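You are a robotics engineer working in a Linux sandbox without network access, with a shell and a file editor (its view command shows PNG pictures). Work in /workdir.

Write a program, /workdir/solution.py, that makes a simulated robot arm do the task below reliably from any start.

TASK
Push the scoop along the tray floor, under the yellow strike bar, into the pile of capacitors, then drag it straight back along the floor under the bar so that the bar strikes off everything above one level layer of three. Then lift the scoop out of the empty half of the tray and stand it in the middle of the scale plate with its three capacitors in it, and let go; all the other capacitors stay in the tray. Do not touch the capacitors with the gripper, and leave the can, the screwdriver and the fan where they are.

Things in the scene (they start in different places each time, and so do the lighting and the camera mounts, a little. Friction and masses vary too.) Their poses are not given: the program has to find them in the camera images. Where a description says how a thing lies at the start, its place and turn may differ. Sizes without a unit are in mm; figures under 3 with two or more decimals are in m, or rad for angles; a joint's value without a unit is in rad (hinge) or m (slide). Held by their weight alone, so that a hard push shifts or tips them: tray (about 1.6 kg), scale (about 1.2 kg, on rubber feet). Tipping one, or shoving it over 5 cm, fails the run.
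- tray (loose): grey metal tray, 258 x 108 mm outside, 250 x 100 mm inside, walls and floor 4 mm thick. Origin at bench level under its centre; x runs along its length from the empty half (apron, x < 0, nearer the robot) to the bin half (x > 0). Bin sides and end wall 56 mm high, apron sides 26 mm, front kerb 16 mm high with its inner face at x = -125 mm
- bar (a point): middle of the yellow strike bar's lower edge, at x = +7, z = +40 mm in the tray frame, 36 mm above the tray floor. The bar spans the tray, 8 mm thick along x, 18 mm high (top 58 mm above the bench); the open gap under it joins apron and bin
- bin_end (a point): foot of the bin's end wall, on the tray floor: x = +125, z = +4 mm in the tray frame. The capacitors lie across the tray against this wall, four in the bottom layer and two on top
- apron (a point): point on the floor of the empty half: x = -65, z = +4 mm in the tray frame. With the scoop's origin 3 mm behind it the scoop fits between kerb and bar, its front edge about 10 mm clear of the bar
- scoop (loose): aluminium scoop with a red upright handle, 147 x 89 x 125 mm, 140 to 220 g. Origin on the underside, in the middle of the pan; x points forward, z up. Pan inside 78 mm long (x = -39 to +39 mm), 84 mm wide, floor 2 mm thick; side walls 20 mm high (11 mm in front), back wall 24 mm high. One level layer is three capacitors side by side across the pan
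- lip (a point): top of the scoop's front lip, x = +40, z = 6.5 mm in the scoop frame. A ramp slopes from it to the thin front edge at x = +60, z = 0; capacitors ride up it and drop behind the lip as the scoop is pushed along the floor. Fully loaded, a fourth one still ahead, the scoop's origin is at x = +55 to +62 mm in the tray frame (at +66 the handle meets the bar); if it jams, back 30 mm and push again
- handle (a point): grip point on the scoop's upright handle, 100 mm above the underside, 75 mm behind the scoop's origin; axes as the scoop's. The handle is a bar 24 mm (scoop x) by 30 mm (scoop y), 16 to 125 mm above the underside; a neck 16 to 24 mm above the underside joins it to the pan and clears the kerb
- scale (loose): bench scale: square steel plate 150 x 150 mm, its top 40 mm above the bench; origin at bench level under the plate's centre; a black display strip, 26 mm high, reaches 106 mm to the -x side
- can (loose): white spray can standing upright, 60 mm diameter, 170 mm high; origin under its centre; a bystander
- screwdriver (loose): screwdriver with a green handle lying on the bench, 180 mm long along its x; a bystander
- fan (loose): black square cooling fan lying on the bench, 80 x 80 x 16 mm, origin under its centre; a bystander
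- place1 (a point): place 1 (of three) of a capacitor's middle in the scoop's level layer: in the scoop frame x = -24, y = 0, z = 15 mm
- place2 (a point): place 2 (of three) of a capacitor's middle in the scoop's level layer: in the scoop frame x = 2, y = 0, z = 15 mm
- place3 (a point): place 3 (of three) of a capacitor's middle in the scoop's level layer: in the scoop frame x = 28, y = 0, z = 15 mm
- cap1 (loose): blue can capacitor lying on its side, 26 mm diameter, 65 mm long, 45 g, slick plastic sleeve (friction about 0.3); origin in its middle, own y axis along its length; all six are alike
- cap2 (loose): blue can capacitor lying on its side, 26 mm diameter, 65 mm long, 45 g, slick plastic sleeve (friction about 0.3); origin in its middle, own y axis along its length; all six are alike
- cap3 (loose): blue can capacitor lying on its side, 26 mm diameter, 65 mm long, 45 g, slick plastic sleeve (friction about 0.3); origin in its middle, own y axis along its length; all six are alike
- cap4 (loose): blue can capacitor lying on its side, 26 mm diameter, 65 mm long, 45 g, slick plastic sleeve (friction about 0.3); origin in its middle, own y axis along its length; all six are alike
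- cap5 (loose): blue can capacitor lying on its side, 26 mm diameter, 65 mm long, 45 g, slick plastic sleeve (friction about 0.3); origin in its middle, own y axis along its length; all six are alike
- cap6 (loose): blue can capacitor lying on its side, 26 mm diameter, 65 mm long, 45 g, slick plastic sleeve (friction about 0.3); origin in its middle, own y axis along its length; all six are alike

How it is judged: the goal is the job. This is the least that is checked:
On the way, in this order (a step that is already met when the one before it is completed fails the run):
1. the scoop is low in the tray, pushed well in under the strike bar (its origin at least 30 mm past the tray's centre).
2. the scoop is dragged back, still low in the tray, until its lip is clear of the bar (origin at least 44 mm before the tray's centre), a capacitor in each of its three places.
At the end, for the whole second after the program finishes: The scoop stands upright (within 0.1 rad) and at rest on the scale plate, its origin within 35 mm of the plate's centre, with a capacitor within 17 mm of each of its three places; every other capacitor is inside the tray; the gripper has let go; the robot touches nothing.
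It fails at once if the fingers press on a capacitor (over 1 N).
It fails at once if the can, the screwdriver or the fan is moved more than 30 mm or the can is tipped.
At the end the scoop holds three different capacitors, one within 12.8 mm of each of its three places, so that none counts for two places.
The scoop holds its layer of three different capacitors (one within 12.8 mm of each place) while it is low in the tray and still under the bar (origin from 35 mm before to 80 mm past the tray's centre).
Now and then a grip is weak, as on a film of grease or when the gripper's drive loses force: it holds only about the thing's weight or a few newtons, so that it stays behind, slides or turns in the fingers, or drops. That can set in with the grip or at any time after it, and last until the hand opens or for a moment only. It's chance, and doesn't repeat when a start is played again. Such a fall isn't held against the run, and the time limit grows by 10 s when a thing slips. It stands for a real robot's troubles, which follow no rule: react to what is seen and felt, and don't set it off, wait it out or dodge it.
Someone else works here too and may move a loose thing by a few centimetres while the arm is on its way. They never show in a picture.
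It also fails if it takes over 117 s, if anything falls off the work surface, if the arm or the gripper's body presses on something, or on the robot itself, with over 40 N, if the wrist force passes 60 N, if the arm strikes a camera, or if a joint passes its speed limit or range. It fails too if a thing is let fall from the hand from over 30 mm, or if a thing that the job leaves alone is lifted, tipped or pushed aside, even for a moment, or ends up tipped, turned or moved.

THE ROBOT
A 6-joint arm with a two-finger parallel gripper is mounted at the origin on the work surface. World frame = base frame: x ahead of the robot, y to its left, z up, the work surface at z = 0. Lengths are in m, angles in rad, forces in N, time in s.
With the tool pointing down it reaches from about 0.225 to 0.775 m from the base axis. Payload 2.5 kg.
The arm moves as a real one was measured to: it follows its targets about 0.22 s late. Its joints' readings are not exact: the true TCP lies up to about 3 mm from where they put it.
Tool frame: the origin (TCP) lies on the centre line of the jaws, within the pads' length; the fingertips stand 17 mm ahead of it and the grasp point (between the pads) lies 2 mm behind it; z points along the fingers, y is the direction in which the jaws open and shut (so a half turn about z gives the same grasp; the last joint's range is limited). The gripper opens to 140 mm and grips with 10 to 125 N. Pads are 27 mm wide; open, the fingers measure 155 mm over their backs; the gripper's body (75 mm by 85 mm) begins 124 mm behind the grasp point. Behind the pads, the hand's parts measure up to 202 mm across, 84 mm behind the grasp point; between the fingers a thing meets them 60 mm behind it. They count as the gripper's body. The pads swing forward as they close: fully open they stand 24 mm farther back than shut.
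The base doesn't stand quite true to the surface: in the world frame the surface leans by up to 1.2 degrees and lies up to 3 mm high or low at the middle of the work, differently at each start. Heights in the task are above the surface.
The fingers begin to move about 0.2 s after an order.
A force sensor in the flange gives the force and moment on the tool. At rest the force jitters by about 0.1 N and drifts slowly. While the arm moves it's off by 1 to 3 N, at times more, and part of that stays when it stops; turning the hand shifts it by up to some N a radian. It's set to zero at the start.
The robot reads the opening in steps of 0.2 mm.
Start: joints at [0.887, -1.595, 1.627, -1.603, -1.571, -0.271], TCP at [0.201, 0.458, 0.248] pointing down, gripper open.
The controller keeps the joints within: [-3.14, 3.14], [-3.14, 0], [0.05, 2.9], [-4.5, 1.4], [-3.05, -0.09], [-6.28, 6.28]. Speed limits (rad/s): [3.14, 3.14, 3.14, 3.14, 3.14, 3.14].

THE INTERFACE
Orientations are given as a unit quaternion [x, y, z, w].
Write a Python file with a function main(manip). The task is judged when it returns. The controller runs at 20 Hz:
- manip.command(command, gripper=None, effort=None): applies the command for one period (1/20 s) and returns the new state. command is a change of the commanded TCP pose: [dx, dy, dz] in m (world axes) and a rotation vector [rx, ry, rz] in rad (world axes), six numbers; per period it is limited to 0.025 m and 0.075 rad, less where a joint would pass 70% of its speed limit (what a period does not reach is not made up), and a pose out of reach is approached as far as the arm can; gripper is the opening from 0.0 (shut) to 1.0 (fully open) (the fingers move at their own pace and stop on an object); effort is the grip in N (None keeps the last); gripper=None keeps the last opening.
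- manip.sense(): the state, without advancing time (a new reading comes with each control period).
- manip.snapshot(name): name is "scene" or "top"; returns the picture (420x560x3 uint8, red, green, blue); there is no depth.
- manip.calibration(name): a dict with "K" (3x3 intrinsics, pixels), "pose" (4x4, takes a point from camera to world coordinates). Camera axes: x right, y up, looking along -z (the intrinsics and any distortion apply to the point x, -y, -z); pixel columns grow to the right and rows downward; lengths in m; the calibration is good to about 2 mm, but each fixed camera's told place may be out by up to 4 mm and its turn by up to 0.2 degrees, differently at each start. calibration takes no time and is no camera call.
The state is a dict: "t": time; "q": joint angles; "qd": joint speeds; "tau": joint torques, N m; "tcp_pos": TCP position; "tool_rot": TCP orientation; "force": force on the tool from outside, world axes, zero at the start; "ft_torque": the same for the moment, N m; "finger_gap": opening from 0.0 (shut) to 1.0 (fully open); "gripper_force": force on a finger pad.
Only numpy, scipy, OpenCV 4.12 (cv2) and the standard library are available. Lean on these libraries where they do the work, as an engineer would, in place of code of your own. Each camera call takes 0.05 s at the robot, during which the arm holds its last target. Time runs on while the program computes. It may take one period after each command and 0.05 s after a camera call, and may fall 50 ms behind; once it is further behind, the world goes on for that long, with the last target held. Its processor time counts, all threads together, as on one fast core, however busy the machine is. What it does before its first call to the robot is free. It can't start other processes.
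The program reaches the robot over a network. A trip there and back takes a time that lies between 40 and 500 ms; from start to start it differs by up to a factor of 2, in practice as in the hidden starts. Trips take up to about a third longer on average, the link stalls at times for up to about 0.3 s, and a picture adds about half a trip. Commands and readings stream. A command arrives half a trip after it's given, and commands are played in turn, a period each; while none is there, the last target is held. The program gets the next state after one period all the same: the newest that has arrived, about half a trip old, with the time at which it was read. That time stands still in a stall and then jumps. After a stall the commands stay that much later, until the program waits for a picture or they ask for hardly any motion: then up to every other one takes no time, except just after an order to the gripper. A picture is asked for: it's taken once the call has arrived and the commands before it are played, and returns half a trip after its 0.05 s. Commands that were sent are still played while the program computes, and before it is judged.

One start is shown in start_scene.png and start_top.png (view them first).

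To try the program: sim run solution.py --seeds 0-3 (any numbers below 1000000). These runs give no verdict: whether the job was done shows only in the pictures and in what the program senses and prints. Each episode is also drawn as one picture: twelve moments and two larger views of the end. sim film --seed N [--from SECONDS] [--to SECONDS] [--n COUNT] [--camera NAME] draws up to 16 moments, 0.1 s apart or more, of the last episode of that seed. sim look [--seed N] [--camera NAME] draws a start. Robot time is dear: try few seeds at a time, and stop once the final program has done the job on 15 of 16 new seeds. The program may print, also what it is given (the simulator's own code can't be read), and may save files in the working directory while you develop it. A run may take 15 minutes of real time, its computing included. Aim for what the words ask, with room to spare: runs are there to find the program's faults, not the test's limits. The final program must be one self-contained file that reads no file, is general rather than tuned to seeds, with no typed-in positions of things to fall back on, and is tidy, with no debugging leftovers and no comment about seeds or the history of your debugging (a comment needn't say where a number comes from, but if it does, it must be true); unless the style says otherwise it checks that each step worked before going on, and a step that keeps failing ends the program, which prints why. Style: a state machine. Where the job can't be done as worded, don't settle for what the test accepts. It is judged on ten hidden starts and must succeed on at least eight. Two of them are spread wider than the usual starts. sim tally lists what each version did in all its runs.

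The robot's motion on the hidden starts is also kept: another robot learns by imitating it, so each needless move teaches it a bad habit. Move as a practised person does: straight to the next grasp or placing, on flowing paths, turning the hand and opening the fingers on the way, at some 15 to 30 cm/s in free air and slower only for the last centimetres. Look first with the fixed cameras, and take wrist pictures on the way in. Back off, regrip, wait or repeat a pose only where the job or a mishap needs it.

View /workdir/start_scene.png

View /workdir/start_top.png

```bash
cd /workdir; ls -la; sim --help; sim run --help; sim look --help; sim film --help; nproc; python3 -V; pip list 2>/dev/null
```

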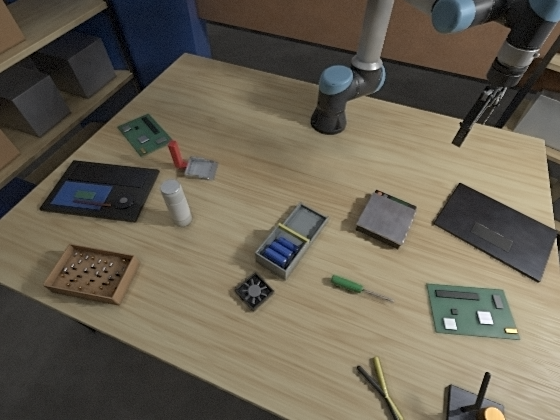

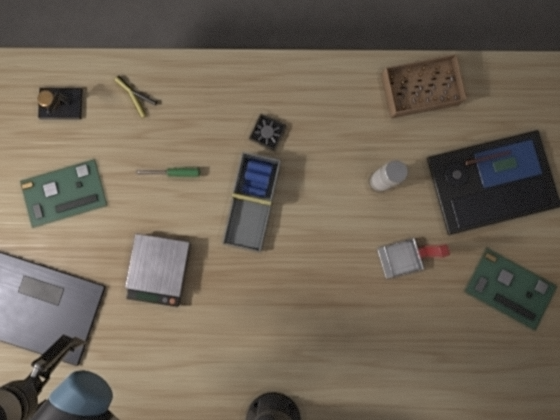

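```text
total 628
drwxr-xr-x  3 agent agent   4096 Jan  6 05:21 .
drwxr-xr-x 23 root  root    4096 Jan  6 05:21 ..
drwxr-xr-x  2 agent agent   4096 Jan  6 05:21 pics
-rw-r--r--  1 agent agent 339521 Jan  1  1970 start_scene.png
-rw-r--r--  1 agent agent 290148 Jan  1  1970 start_top.png
usage: sim [-h] {run,look,film,tally} ...

positional arguments:
  {run,look,film,tally}

options:
  -h, --help            show this help message and exit
usage: sim run [-h] [--seeds SEEDS] [--film] program

positional arguments:
  program

options:
  -h, --help     show this help message and exit
  --seeds SEEDS
  --film
usage: sim look [-h] [--seed SEED] [--camera CAMERA]

options:
  -h, --help       show this help message and exit
  --seed SEED
  --camera CAMERA
usage: sim film [-h] [--seed SEED] [--from START] [--to STOP] [--n N]
                [--camera CAMERA]

options:
  -h, --help       show this help message and exit
  --seed SEED
  --from START
  --to STOP
  --n N
  --camera CAMERA
4
Python 3.13.15
```

```bash
cd /workdir; mkdir -p data; cat > grab.py <<'E'
import numpy as np, pickle, os, glob, time
def main(manip):
    d={'cal':{n:manip.calibration(n) for n in('scene','top')},'s':manip.sense()}
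    d['img']={n:[] for n in ('scene','top')}
    for i in range(3):
        for n in('scene','top'):
            d['img'][n].append(manip.snapshot(n))
            print(manip.sense()['t'],end=' ')
    print(d['cal'],d['s'])
    k=len(glob.glob('/workdir/data/g*.pkl'))
    pickle.dump(d,open('/workdir/data/g%02d_%d.pkl'%(k,os.getpid()),'wb'))
E
time sim run grab.py --seeds 0-1; ls data pics; python3 -c "import numpy,scipy,cv2;print(cv2.__version__)"; python3 -c "import matplotlib"
```

```text
seed 0: ran (4.13 s)
  peaks (forces smoothed over 0.04 s; joint_speed as a share of its limit): {'wrist_N': 0.03, 'joint_speed': 0.0}
  printed:
    0.325 0.8 1.2667 1.75 2.2167 2.6917 {'scene': {'K': array([[326.89719301,   0.        , 278.21880804],
           [  0.        , 326.89719301, 209.34730464],
           [  0.        ,   0.        ,   1.        ]]), 'pose': array([[-0.31975535, -0.77044715,  0.551514  ,  1.10461992],
           [ 0.947362  , -0.26990597,  0.1722092 ,  0.18438878],
           [ 0.01617883,  0.57754822,  0.81619623,  0.90008674],
           [ 0.        ,  0.        ,  0.        ,  1.        ]])}, 'top': {'K': array([[433.42921393,   0.        , 274.61728965],
           [  0.        , 433.42921393, 211.15371813],
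           [  0.        ,   0.        ,   1.        ]]), 'pose': array([[-0.00593221,  0.99681818, -0.07948792,  0.47259331],
           [-0.99994354, -0.00661404, -0.00831725, -0.01356015],
           [-0.00881652,  0.07943409,  0.99680113,  1.22457771],
           [ 0.        ,  0.        ,  0.        ,  1.        ]])}} {'t': 0.0, 'q': array([ 0.886692, -1.5945  ,  1.6272  , -1.6035  , -1.5708  , -0.271308]), 'qd': array([ 0.00039409, -0.00027466, -0.00091241,  0.000367  , -0.00093779,
            0.00019793]), 'tau': array([-3.24131106e-02, -2.28925032e+01, -2.36824516e+01, -2.62955595e+00,
           -1.73294559e-02,  3.17514675e-03]), 'tcp_pos': array([0.20058894, 0.45800927, 0.24819886]), 'tool_rot': array([8.37010256e-01, 5.47187200e-01, 2.30657987e-06, 1.19411356e-06]), 'force': array([0., 0., 0.]), 'ft_torque': array([-4.01364811e-05, -5.64733112e-04,  3.41612933e-04]), 'gripper_force': 0.0, 'finger_gap': 0.9997499999999999}
seed 1: ran (3.5 s)
  peaks (forces smoothed over 0.04 s; joint_speed as a share of its limit): {'wrist_N': 0.03, 'joint_speed': 0.0}
  printed:
    0.2583 0.625 1.0 1.3667 1.725 2.1 {'scene': {'K': array([[326.89719301,   0.        , 278.21880804],
           [  0.        , 326.89719301, 209.34730464],
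           [  0.        ,   0.        ,   1.        ]]), 'pose': array([[-0.26879397, -0.76625157,  0.58361659,  1.12037009],
           [ 0.96315438, -0.21956997,  0.15531473,  0.17333526],
           [ 0.00913452,  0.60386054,  0.79703765,  0.84958807],
           [ 0.        ,  0.        ,  0.        ,  1.        ]])}, 'top': {'K': array([[433.42921393,   0.        , 274.61728965],
           [  0.        , 433.42921393, 211.15371813],
           [  0.        ,   0.        ,   1.        ]]), 'pose': array([[-2.02019930e-02,  9.97135805e-01, -7.28839163e-02,
             4.77771319e-01],
           [-9.99795882e-01, -2.01283832e-02,  1.74438808e-03,
             1.12558903e-02],
           [ 2.72356410e-04,  7.29042795e-02,  9.97338905e-01,
             1.24603027e+00],
           [ 0.00000000e+00,  0.00000000e+00,  0.00000000e+00,
             1.00000000e+00]])}} {'t': 0.0, 'q': array([ 0.886704, -1.5945  ,  1.6272  , -1.6035  , -1.5708  , -0.271296]), 'qd': array([-1.02279000e-04,  3.05658628e-04, -5.06710100e-04, -4.53006988e-05,
            5.96353815e-04,  2.24354815e-04]), 'tau': array([-4.61583391e-01, -2.20548575e+01, -2.37284903e+01, -2.66569539e+00,
           -1.74860326e-02,  7.38891447e-03]), 'tcp_pos': array([0.20058344, 0.45801167, 0.24819886]), 'tool_rot': array([8.37010256e-01, 5.47187200e-01, 2.30659420e-06, 1.19408588e-06]), 'force': array([0., 0., 0.]), 'ft_torque': array([0.00654558, 0.00436347, 0.00246645]), 'gripper_force': 0.0, 'finger_gap': 0.9997499999999999}
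2 run
data:
g00_864.pkl
g01_863.pkl

pics:
4.12.0

real	0m4.589s
user	0m0.025s
sys	0m0.000s
Traceback (most recent call last):
  File "<string>", line 1, in <module>
    import matplotlib
ModuleNotFoundError: No module named 'matplotlib'
```

```bash
cd /workdir; rm data/*; cat > grab.py <<'E'
import numpy as np, pickle
def main(manip):
    d={'cal':{n:manip.calibration(n) for n in('scene','top')},'s':manip.sense()}
    d['img']={n:[manip.snapshot(n) for i in range(2)] for n in ('scene','top')}
    k='%d'%(d['cal']['top']['pose'][0,3]*1e7)
    print('KEY',k)
    pickle.dump(d,open('/workdir/data/g%s.pkl'%k,'wb'))
E
sim run grab.py --seeds 0-15 > g.log; python3 - <<'E'
import re,os
t=open('/workdir/g.log').read()
for s,k in re.findall(r'seed (\d+):.*?KEY (\d+)',t,re.S): os.rename(f'data/g{k}.pkl',f'data/s{s}.pkl')
import pickle,cv2,numpy as np
for n in('top','scene'):
    ims=[pickle.load(open(f'data/s{s}.pkl','rb'))['img'][n][0][...,::-1] for s in range(16)]
    cv2.imwrite(f'pics/all_{n}.png',np.vstack([np.hstack(ims[i:i+4]) for i in range(0,16,4)]))
E
grep ran g.log; ls pics; sim look --seed 0
```

View /workdir/pics/all_top.png

View /workdir/pics/all_scene.png

```text
seed 0: ran (3.18 s)
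seed 1: ran (2.77 s)
seed 2: ran (2.85 s)
seed 3: ran (2.82 s)
seed 4: ran (2.78 s)
seed 5: ran (3.31 s)
seed 6: ran (3.01 s)
seed 7: ran (2.98 s)
seed 8: ran (2.95 s)
seed 9: ran (3.14 s)
seed 10: ran (3.12 s)
seed 11: ran (2.78 s)
seed 12: ran (3.78 s)
seed 13: ran (3.08 s)
seed 14: ran (2.86 s)
seed 15: ran (3.02 s)
all_scene.png
all_top.png
picture: /workdir/pics/look_1.png
```

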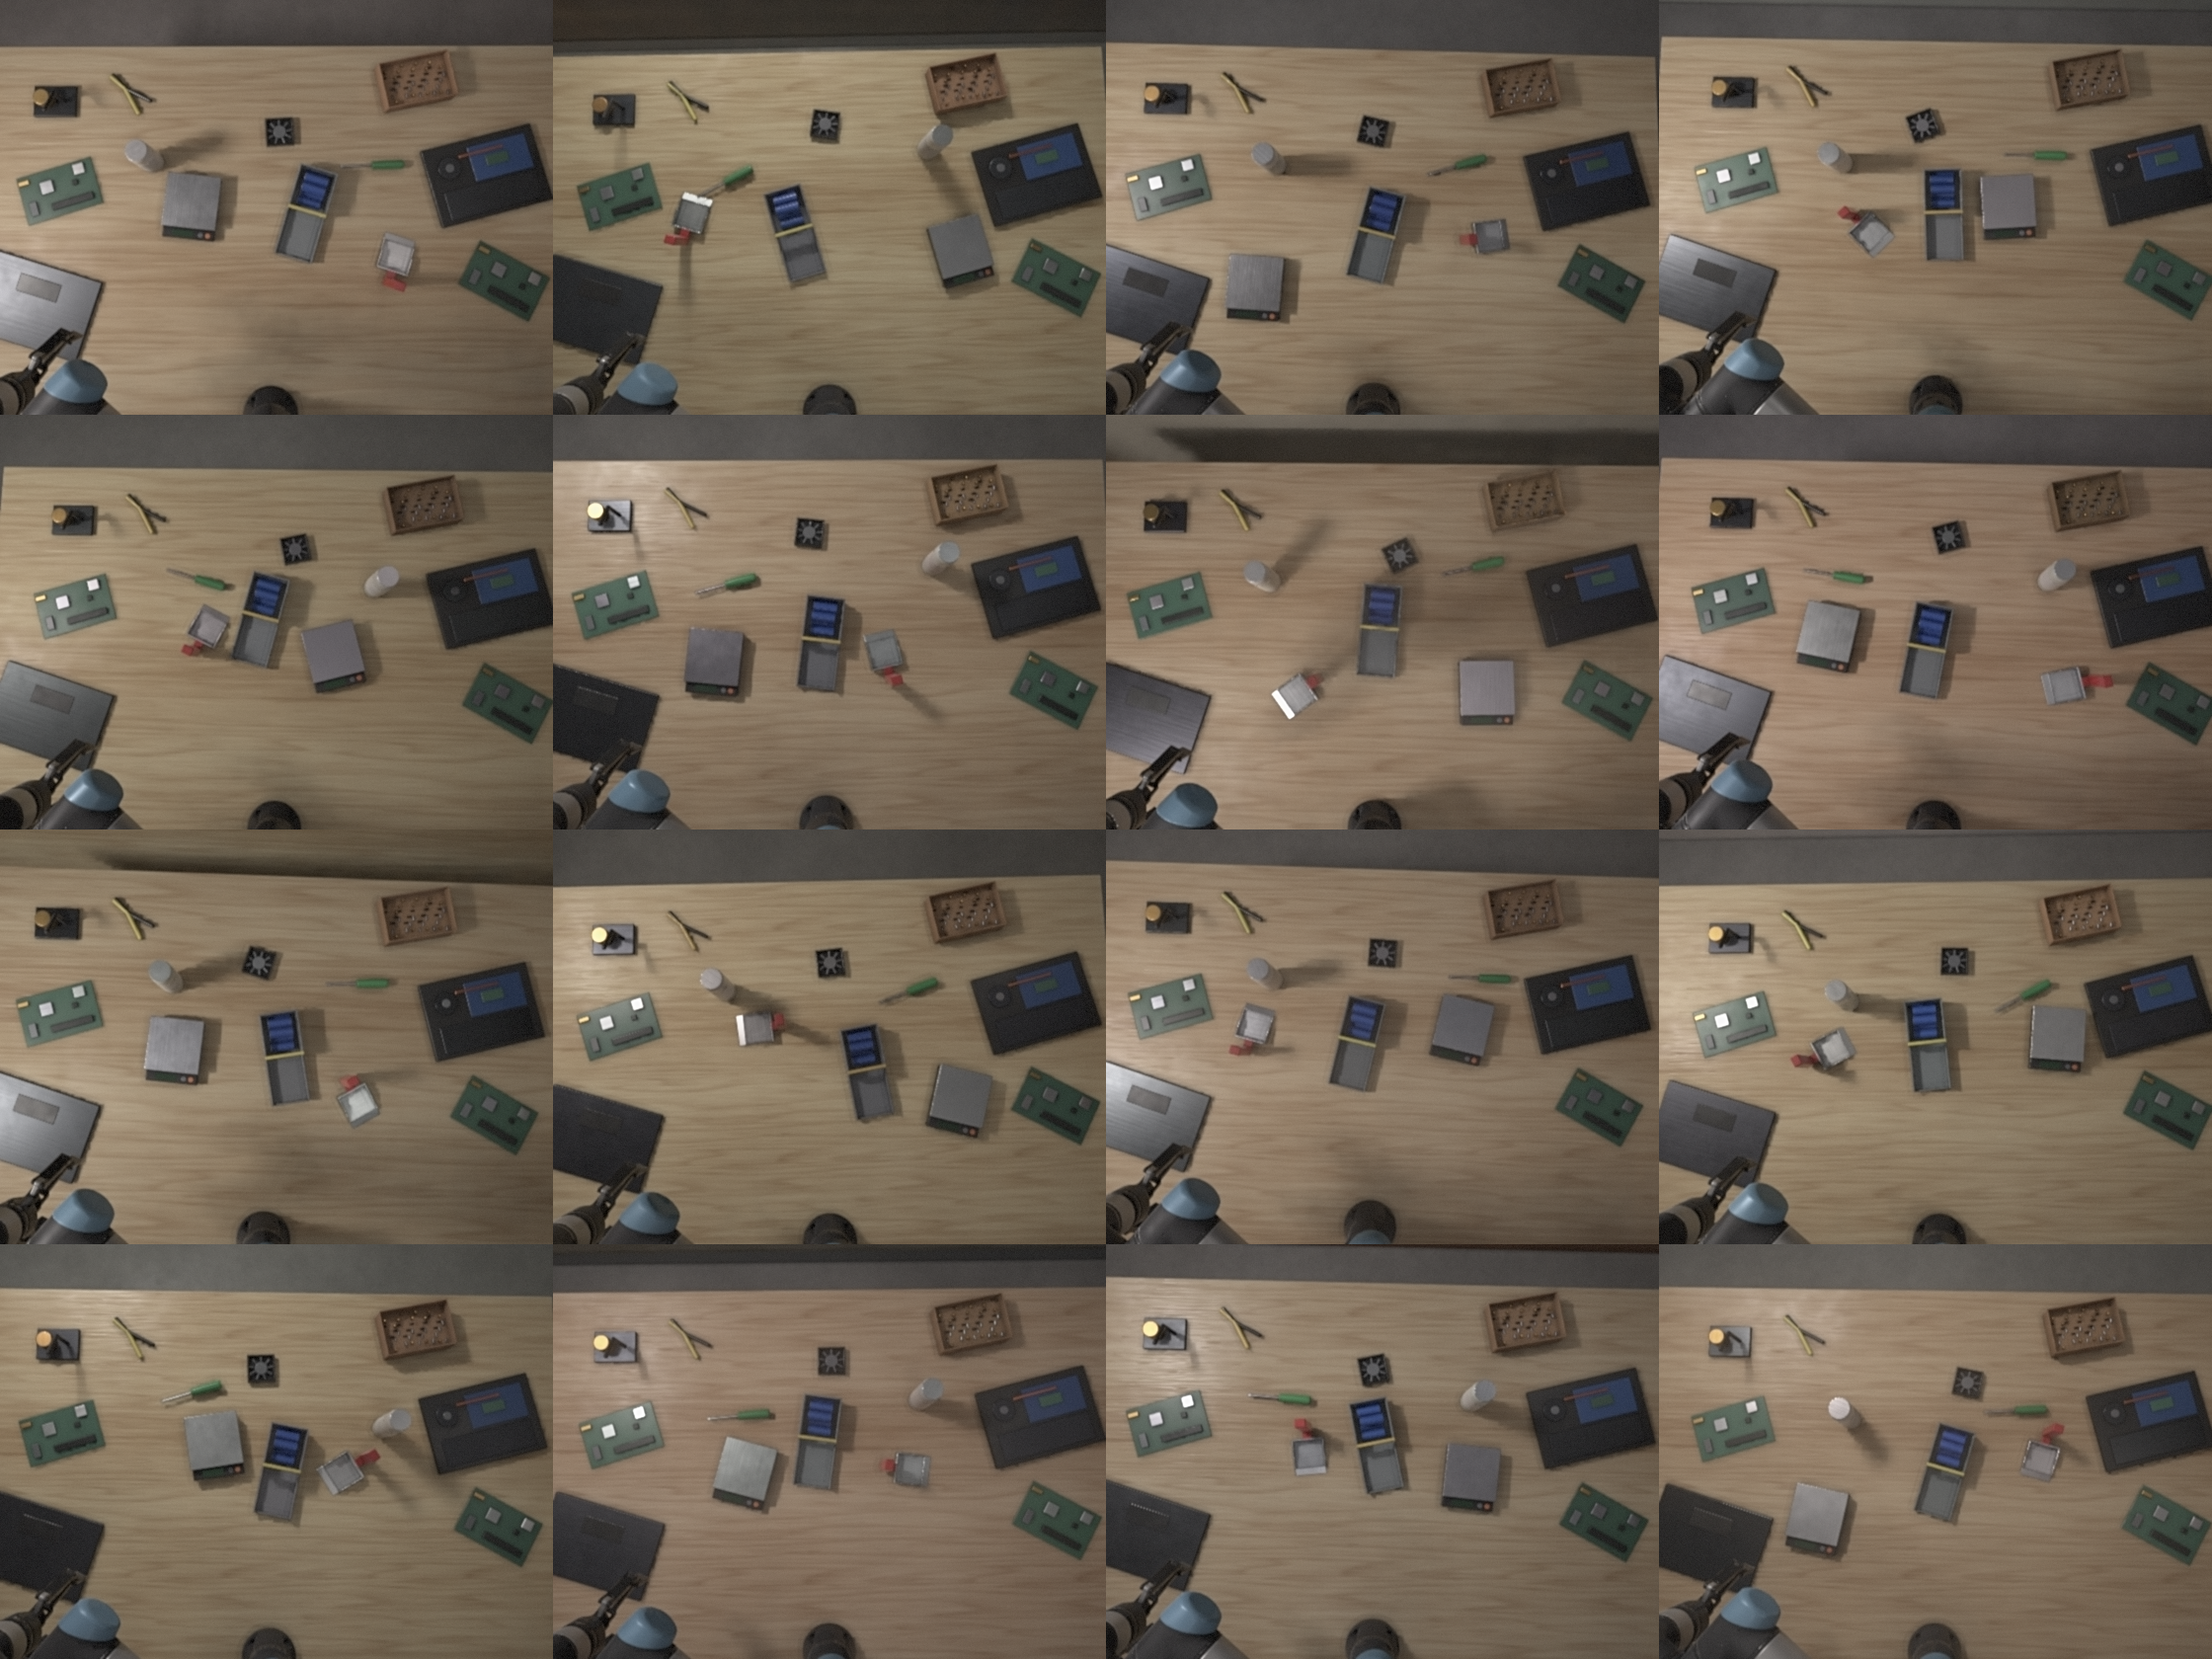

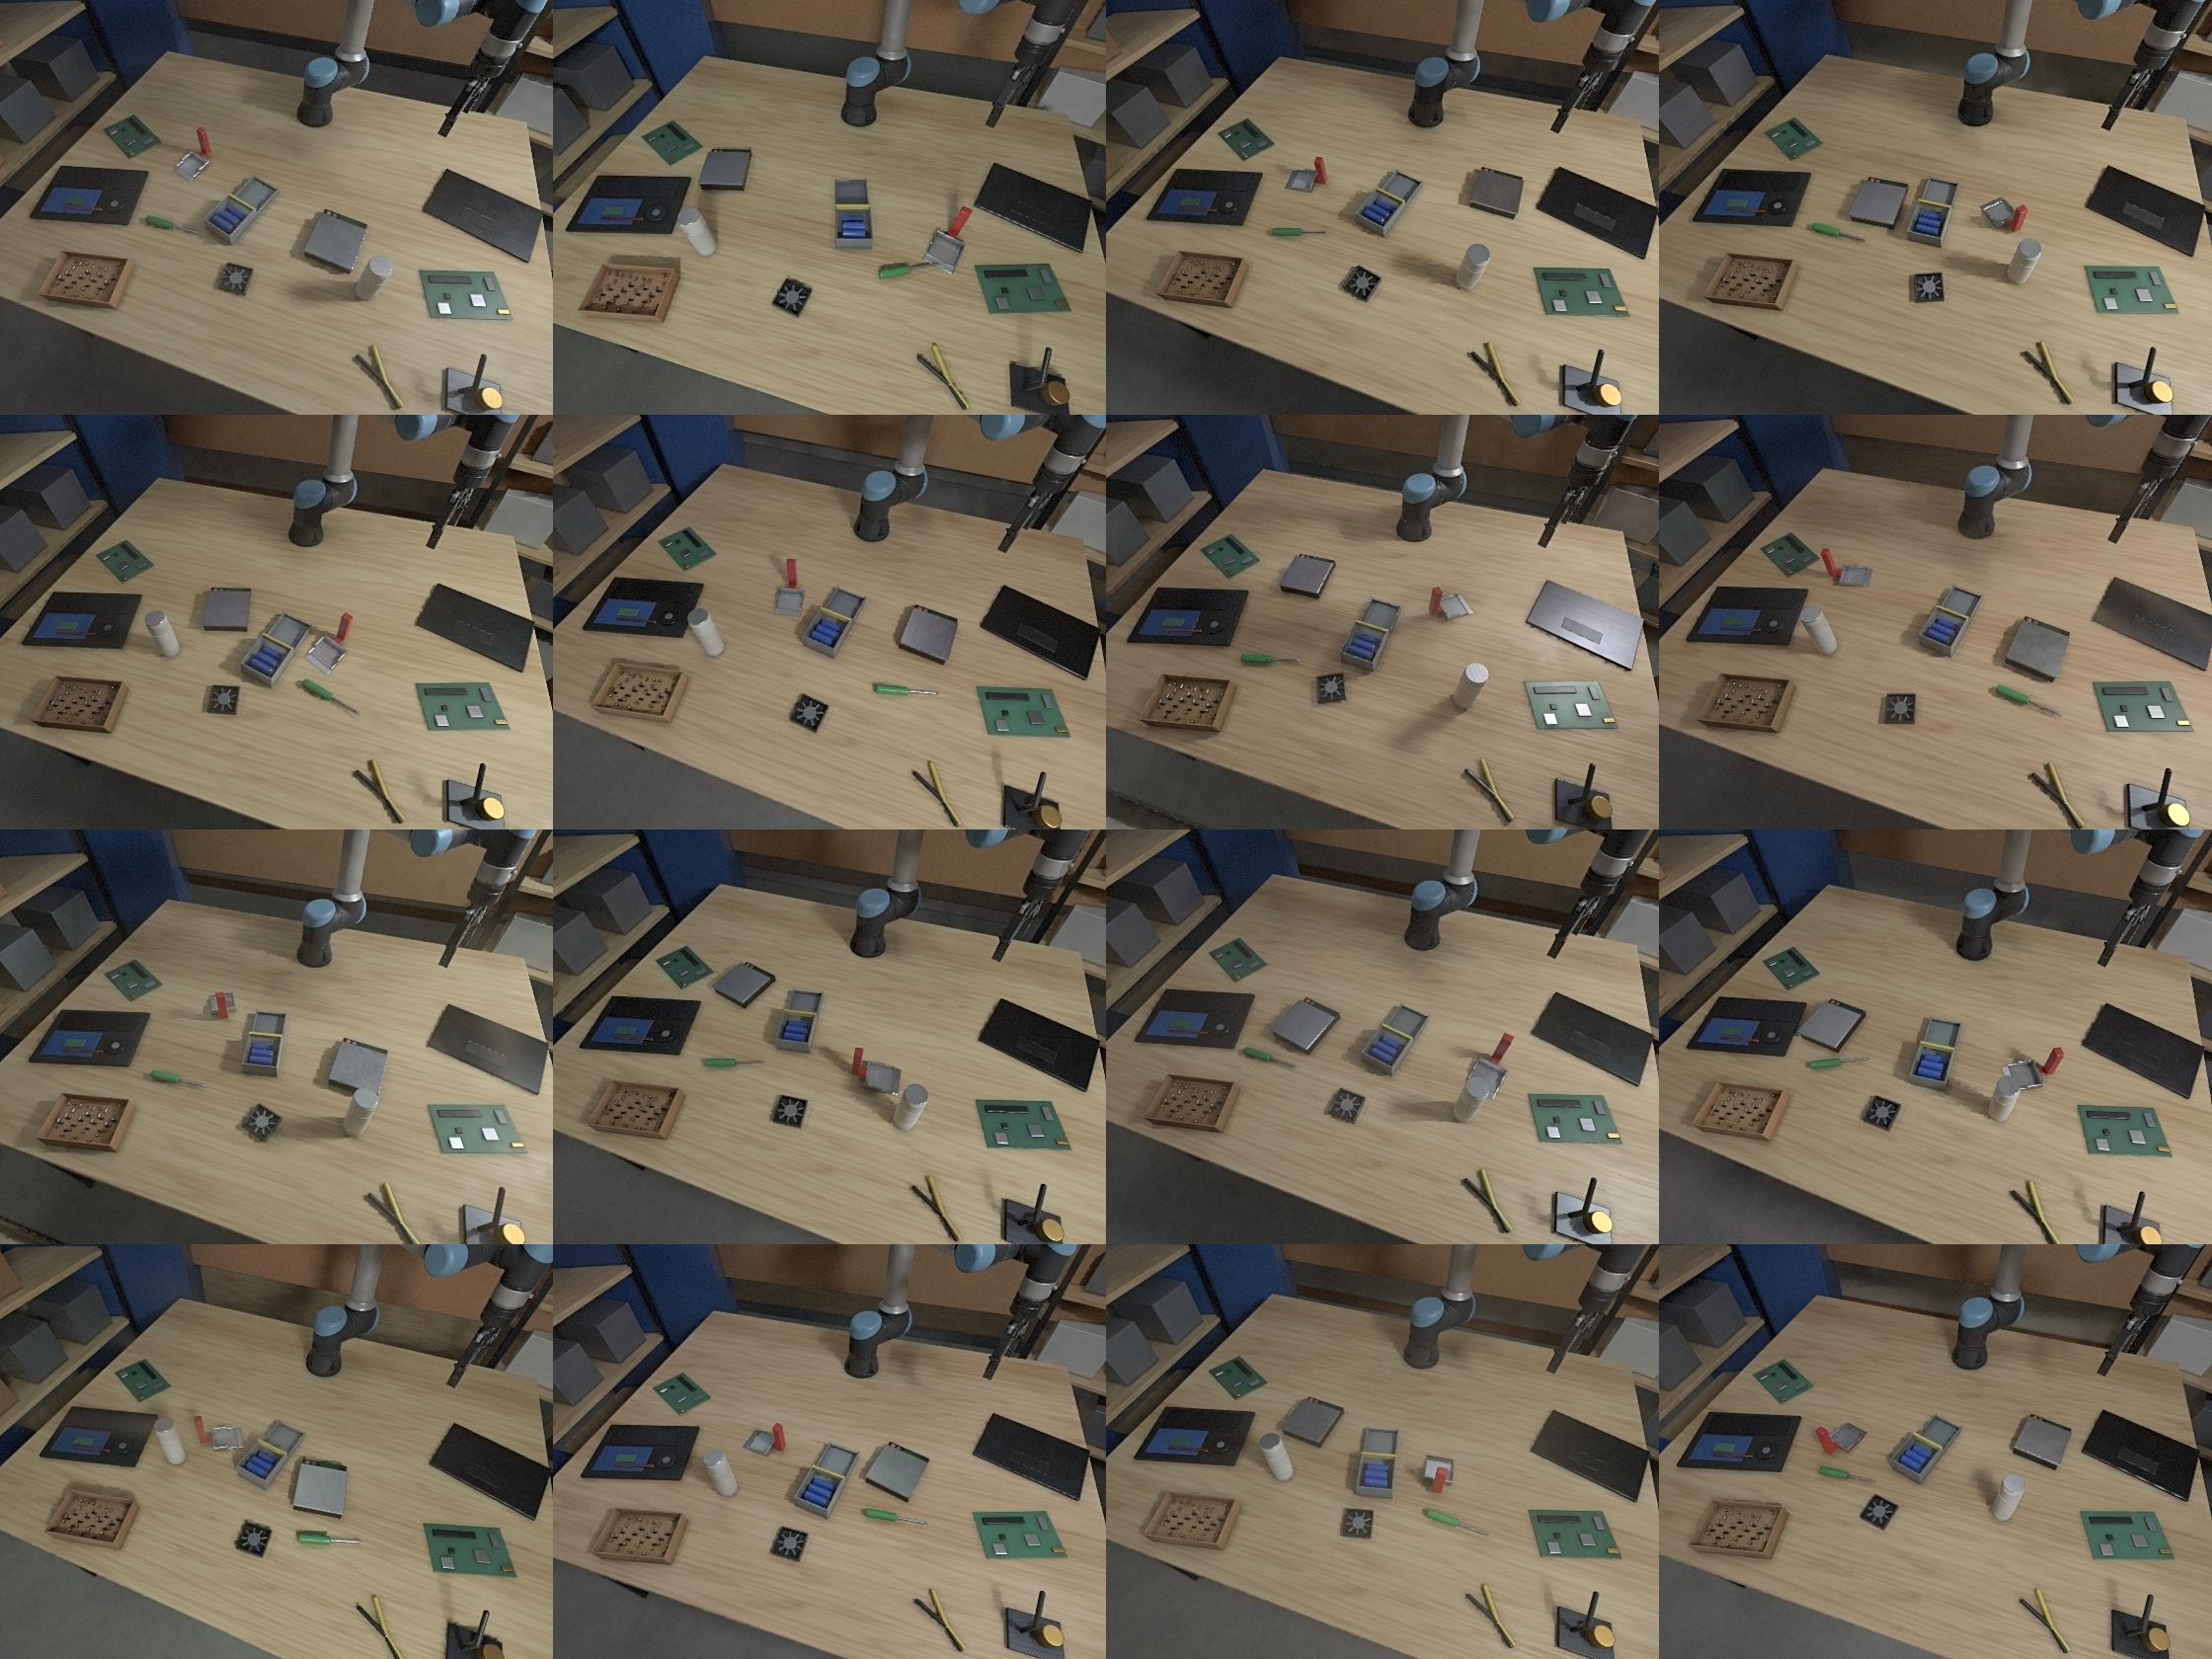

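```bash
cd /workdir; python3 - <<'E'
import pickle,cv2,numpy as np
rows=[]
for s in (0,4,6,12):
    d=pickle.load(open(f'data/s{s}.pkl','rb'))
    rows.append(cv2.resize(d['img']['top'][0][140:320,140:440,::-1],None,fx=3.6,fy=3.6,interpolation=cv2.INTER_CUBIC))
    rows.append(cv2.resize(d['img']['scene'][0][115:295,140:440,::-1],None,fx=3.6,fy=3.6,interpolation=cv2.INTER_CUBIC))
cv2.imwrite('pics/z.png',np.vstack([np.hstack(rows[i:i+2]) for i in (0,2,4)]))
E
```

View /workdir/pics/z.png

View /workdir/pics/look_1.png

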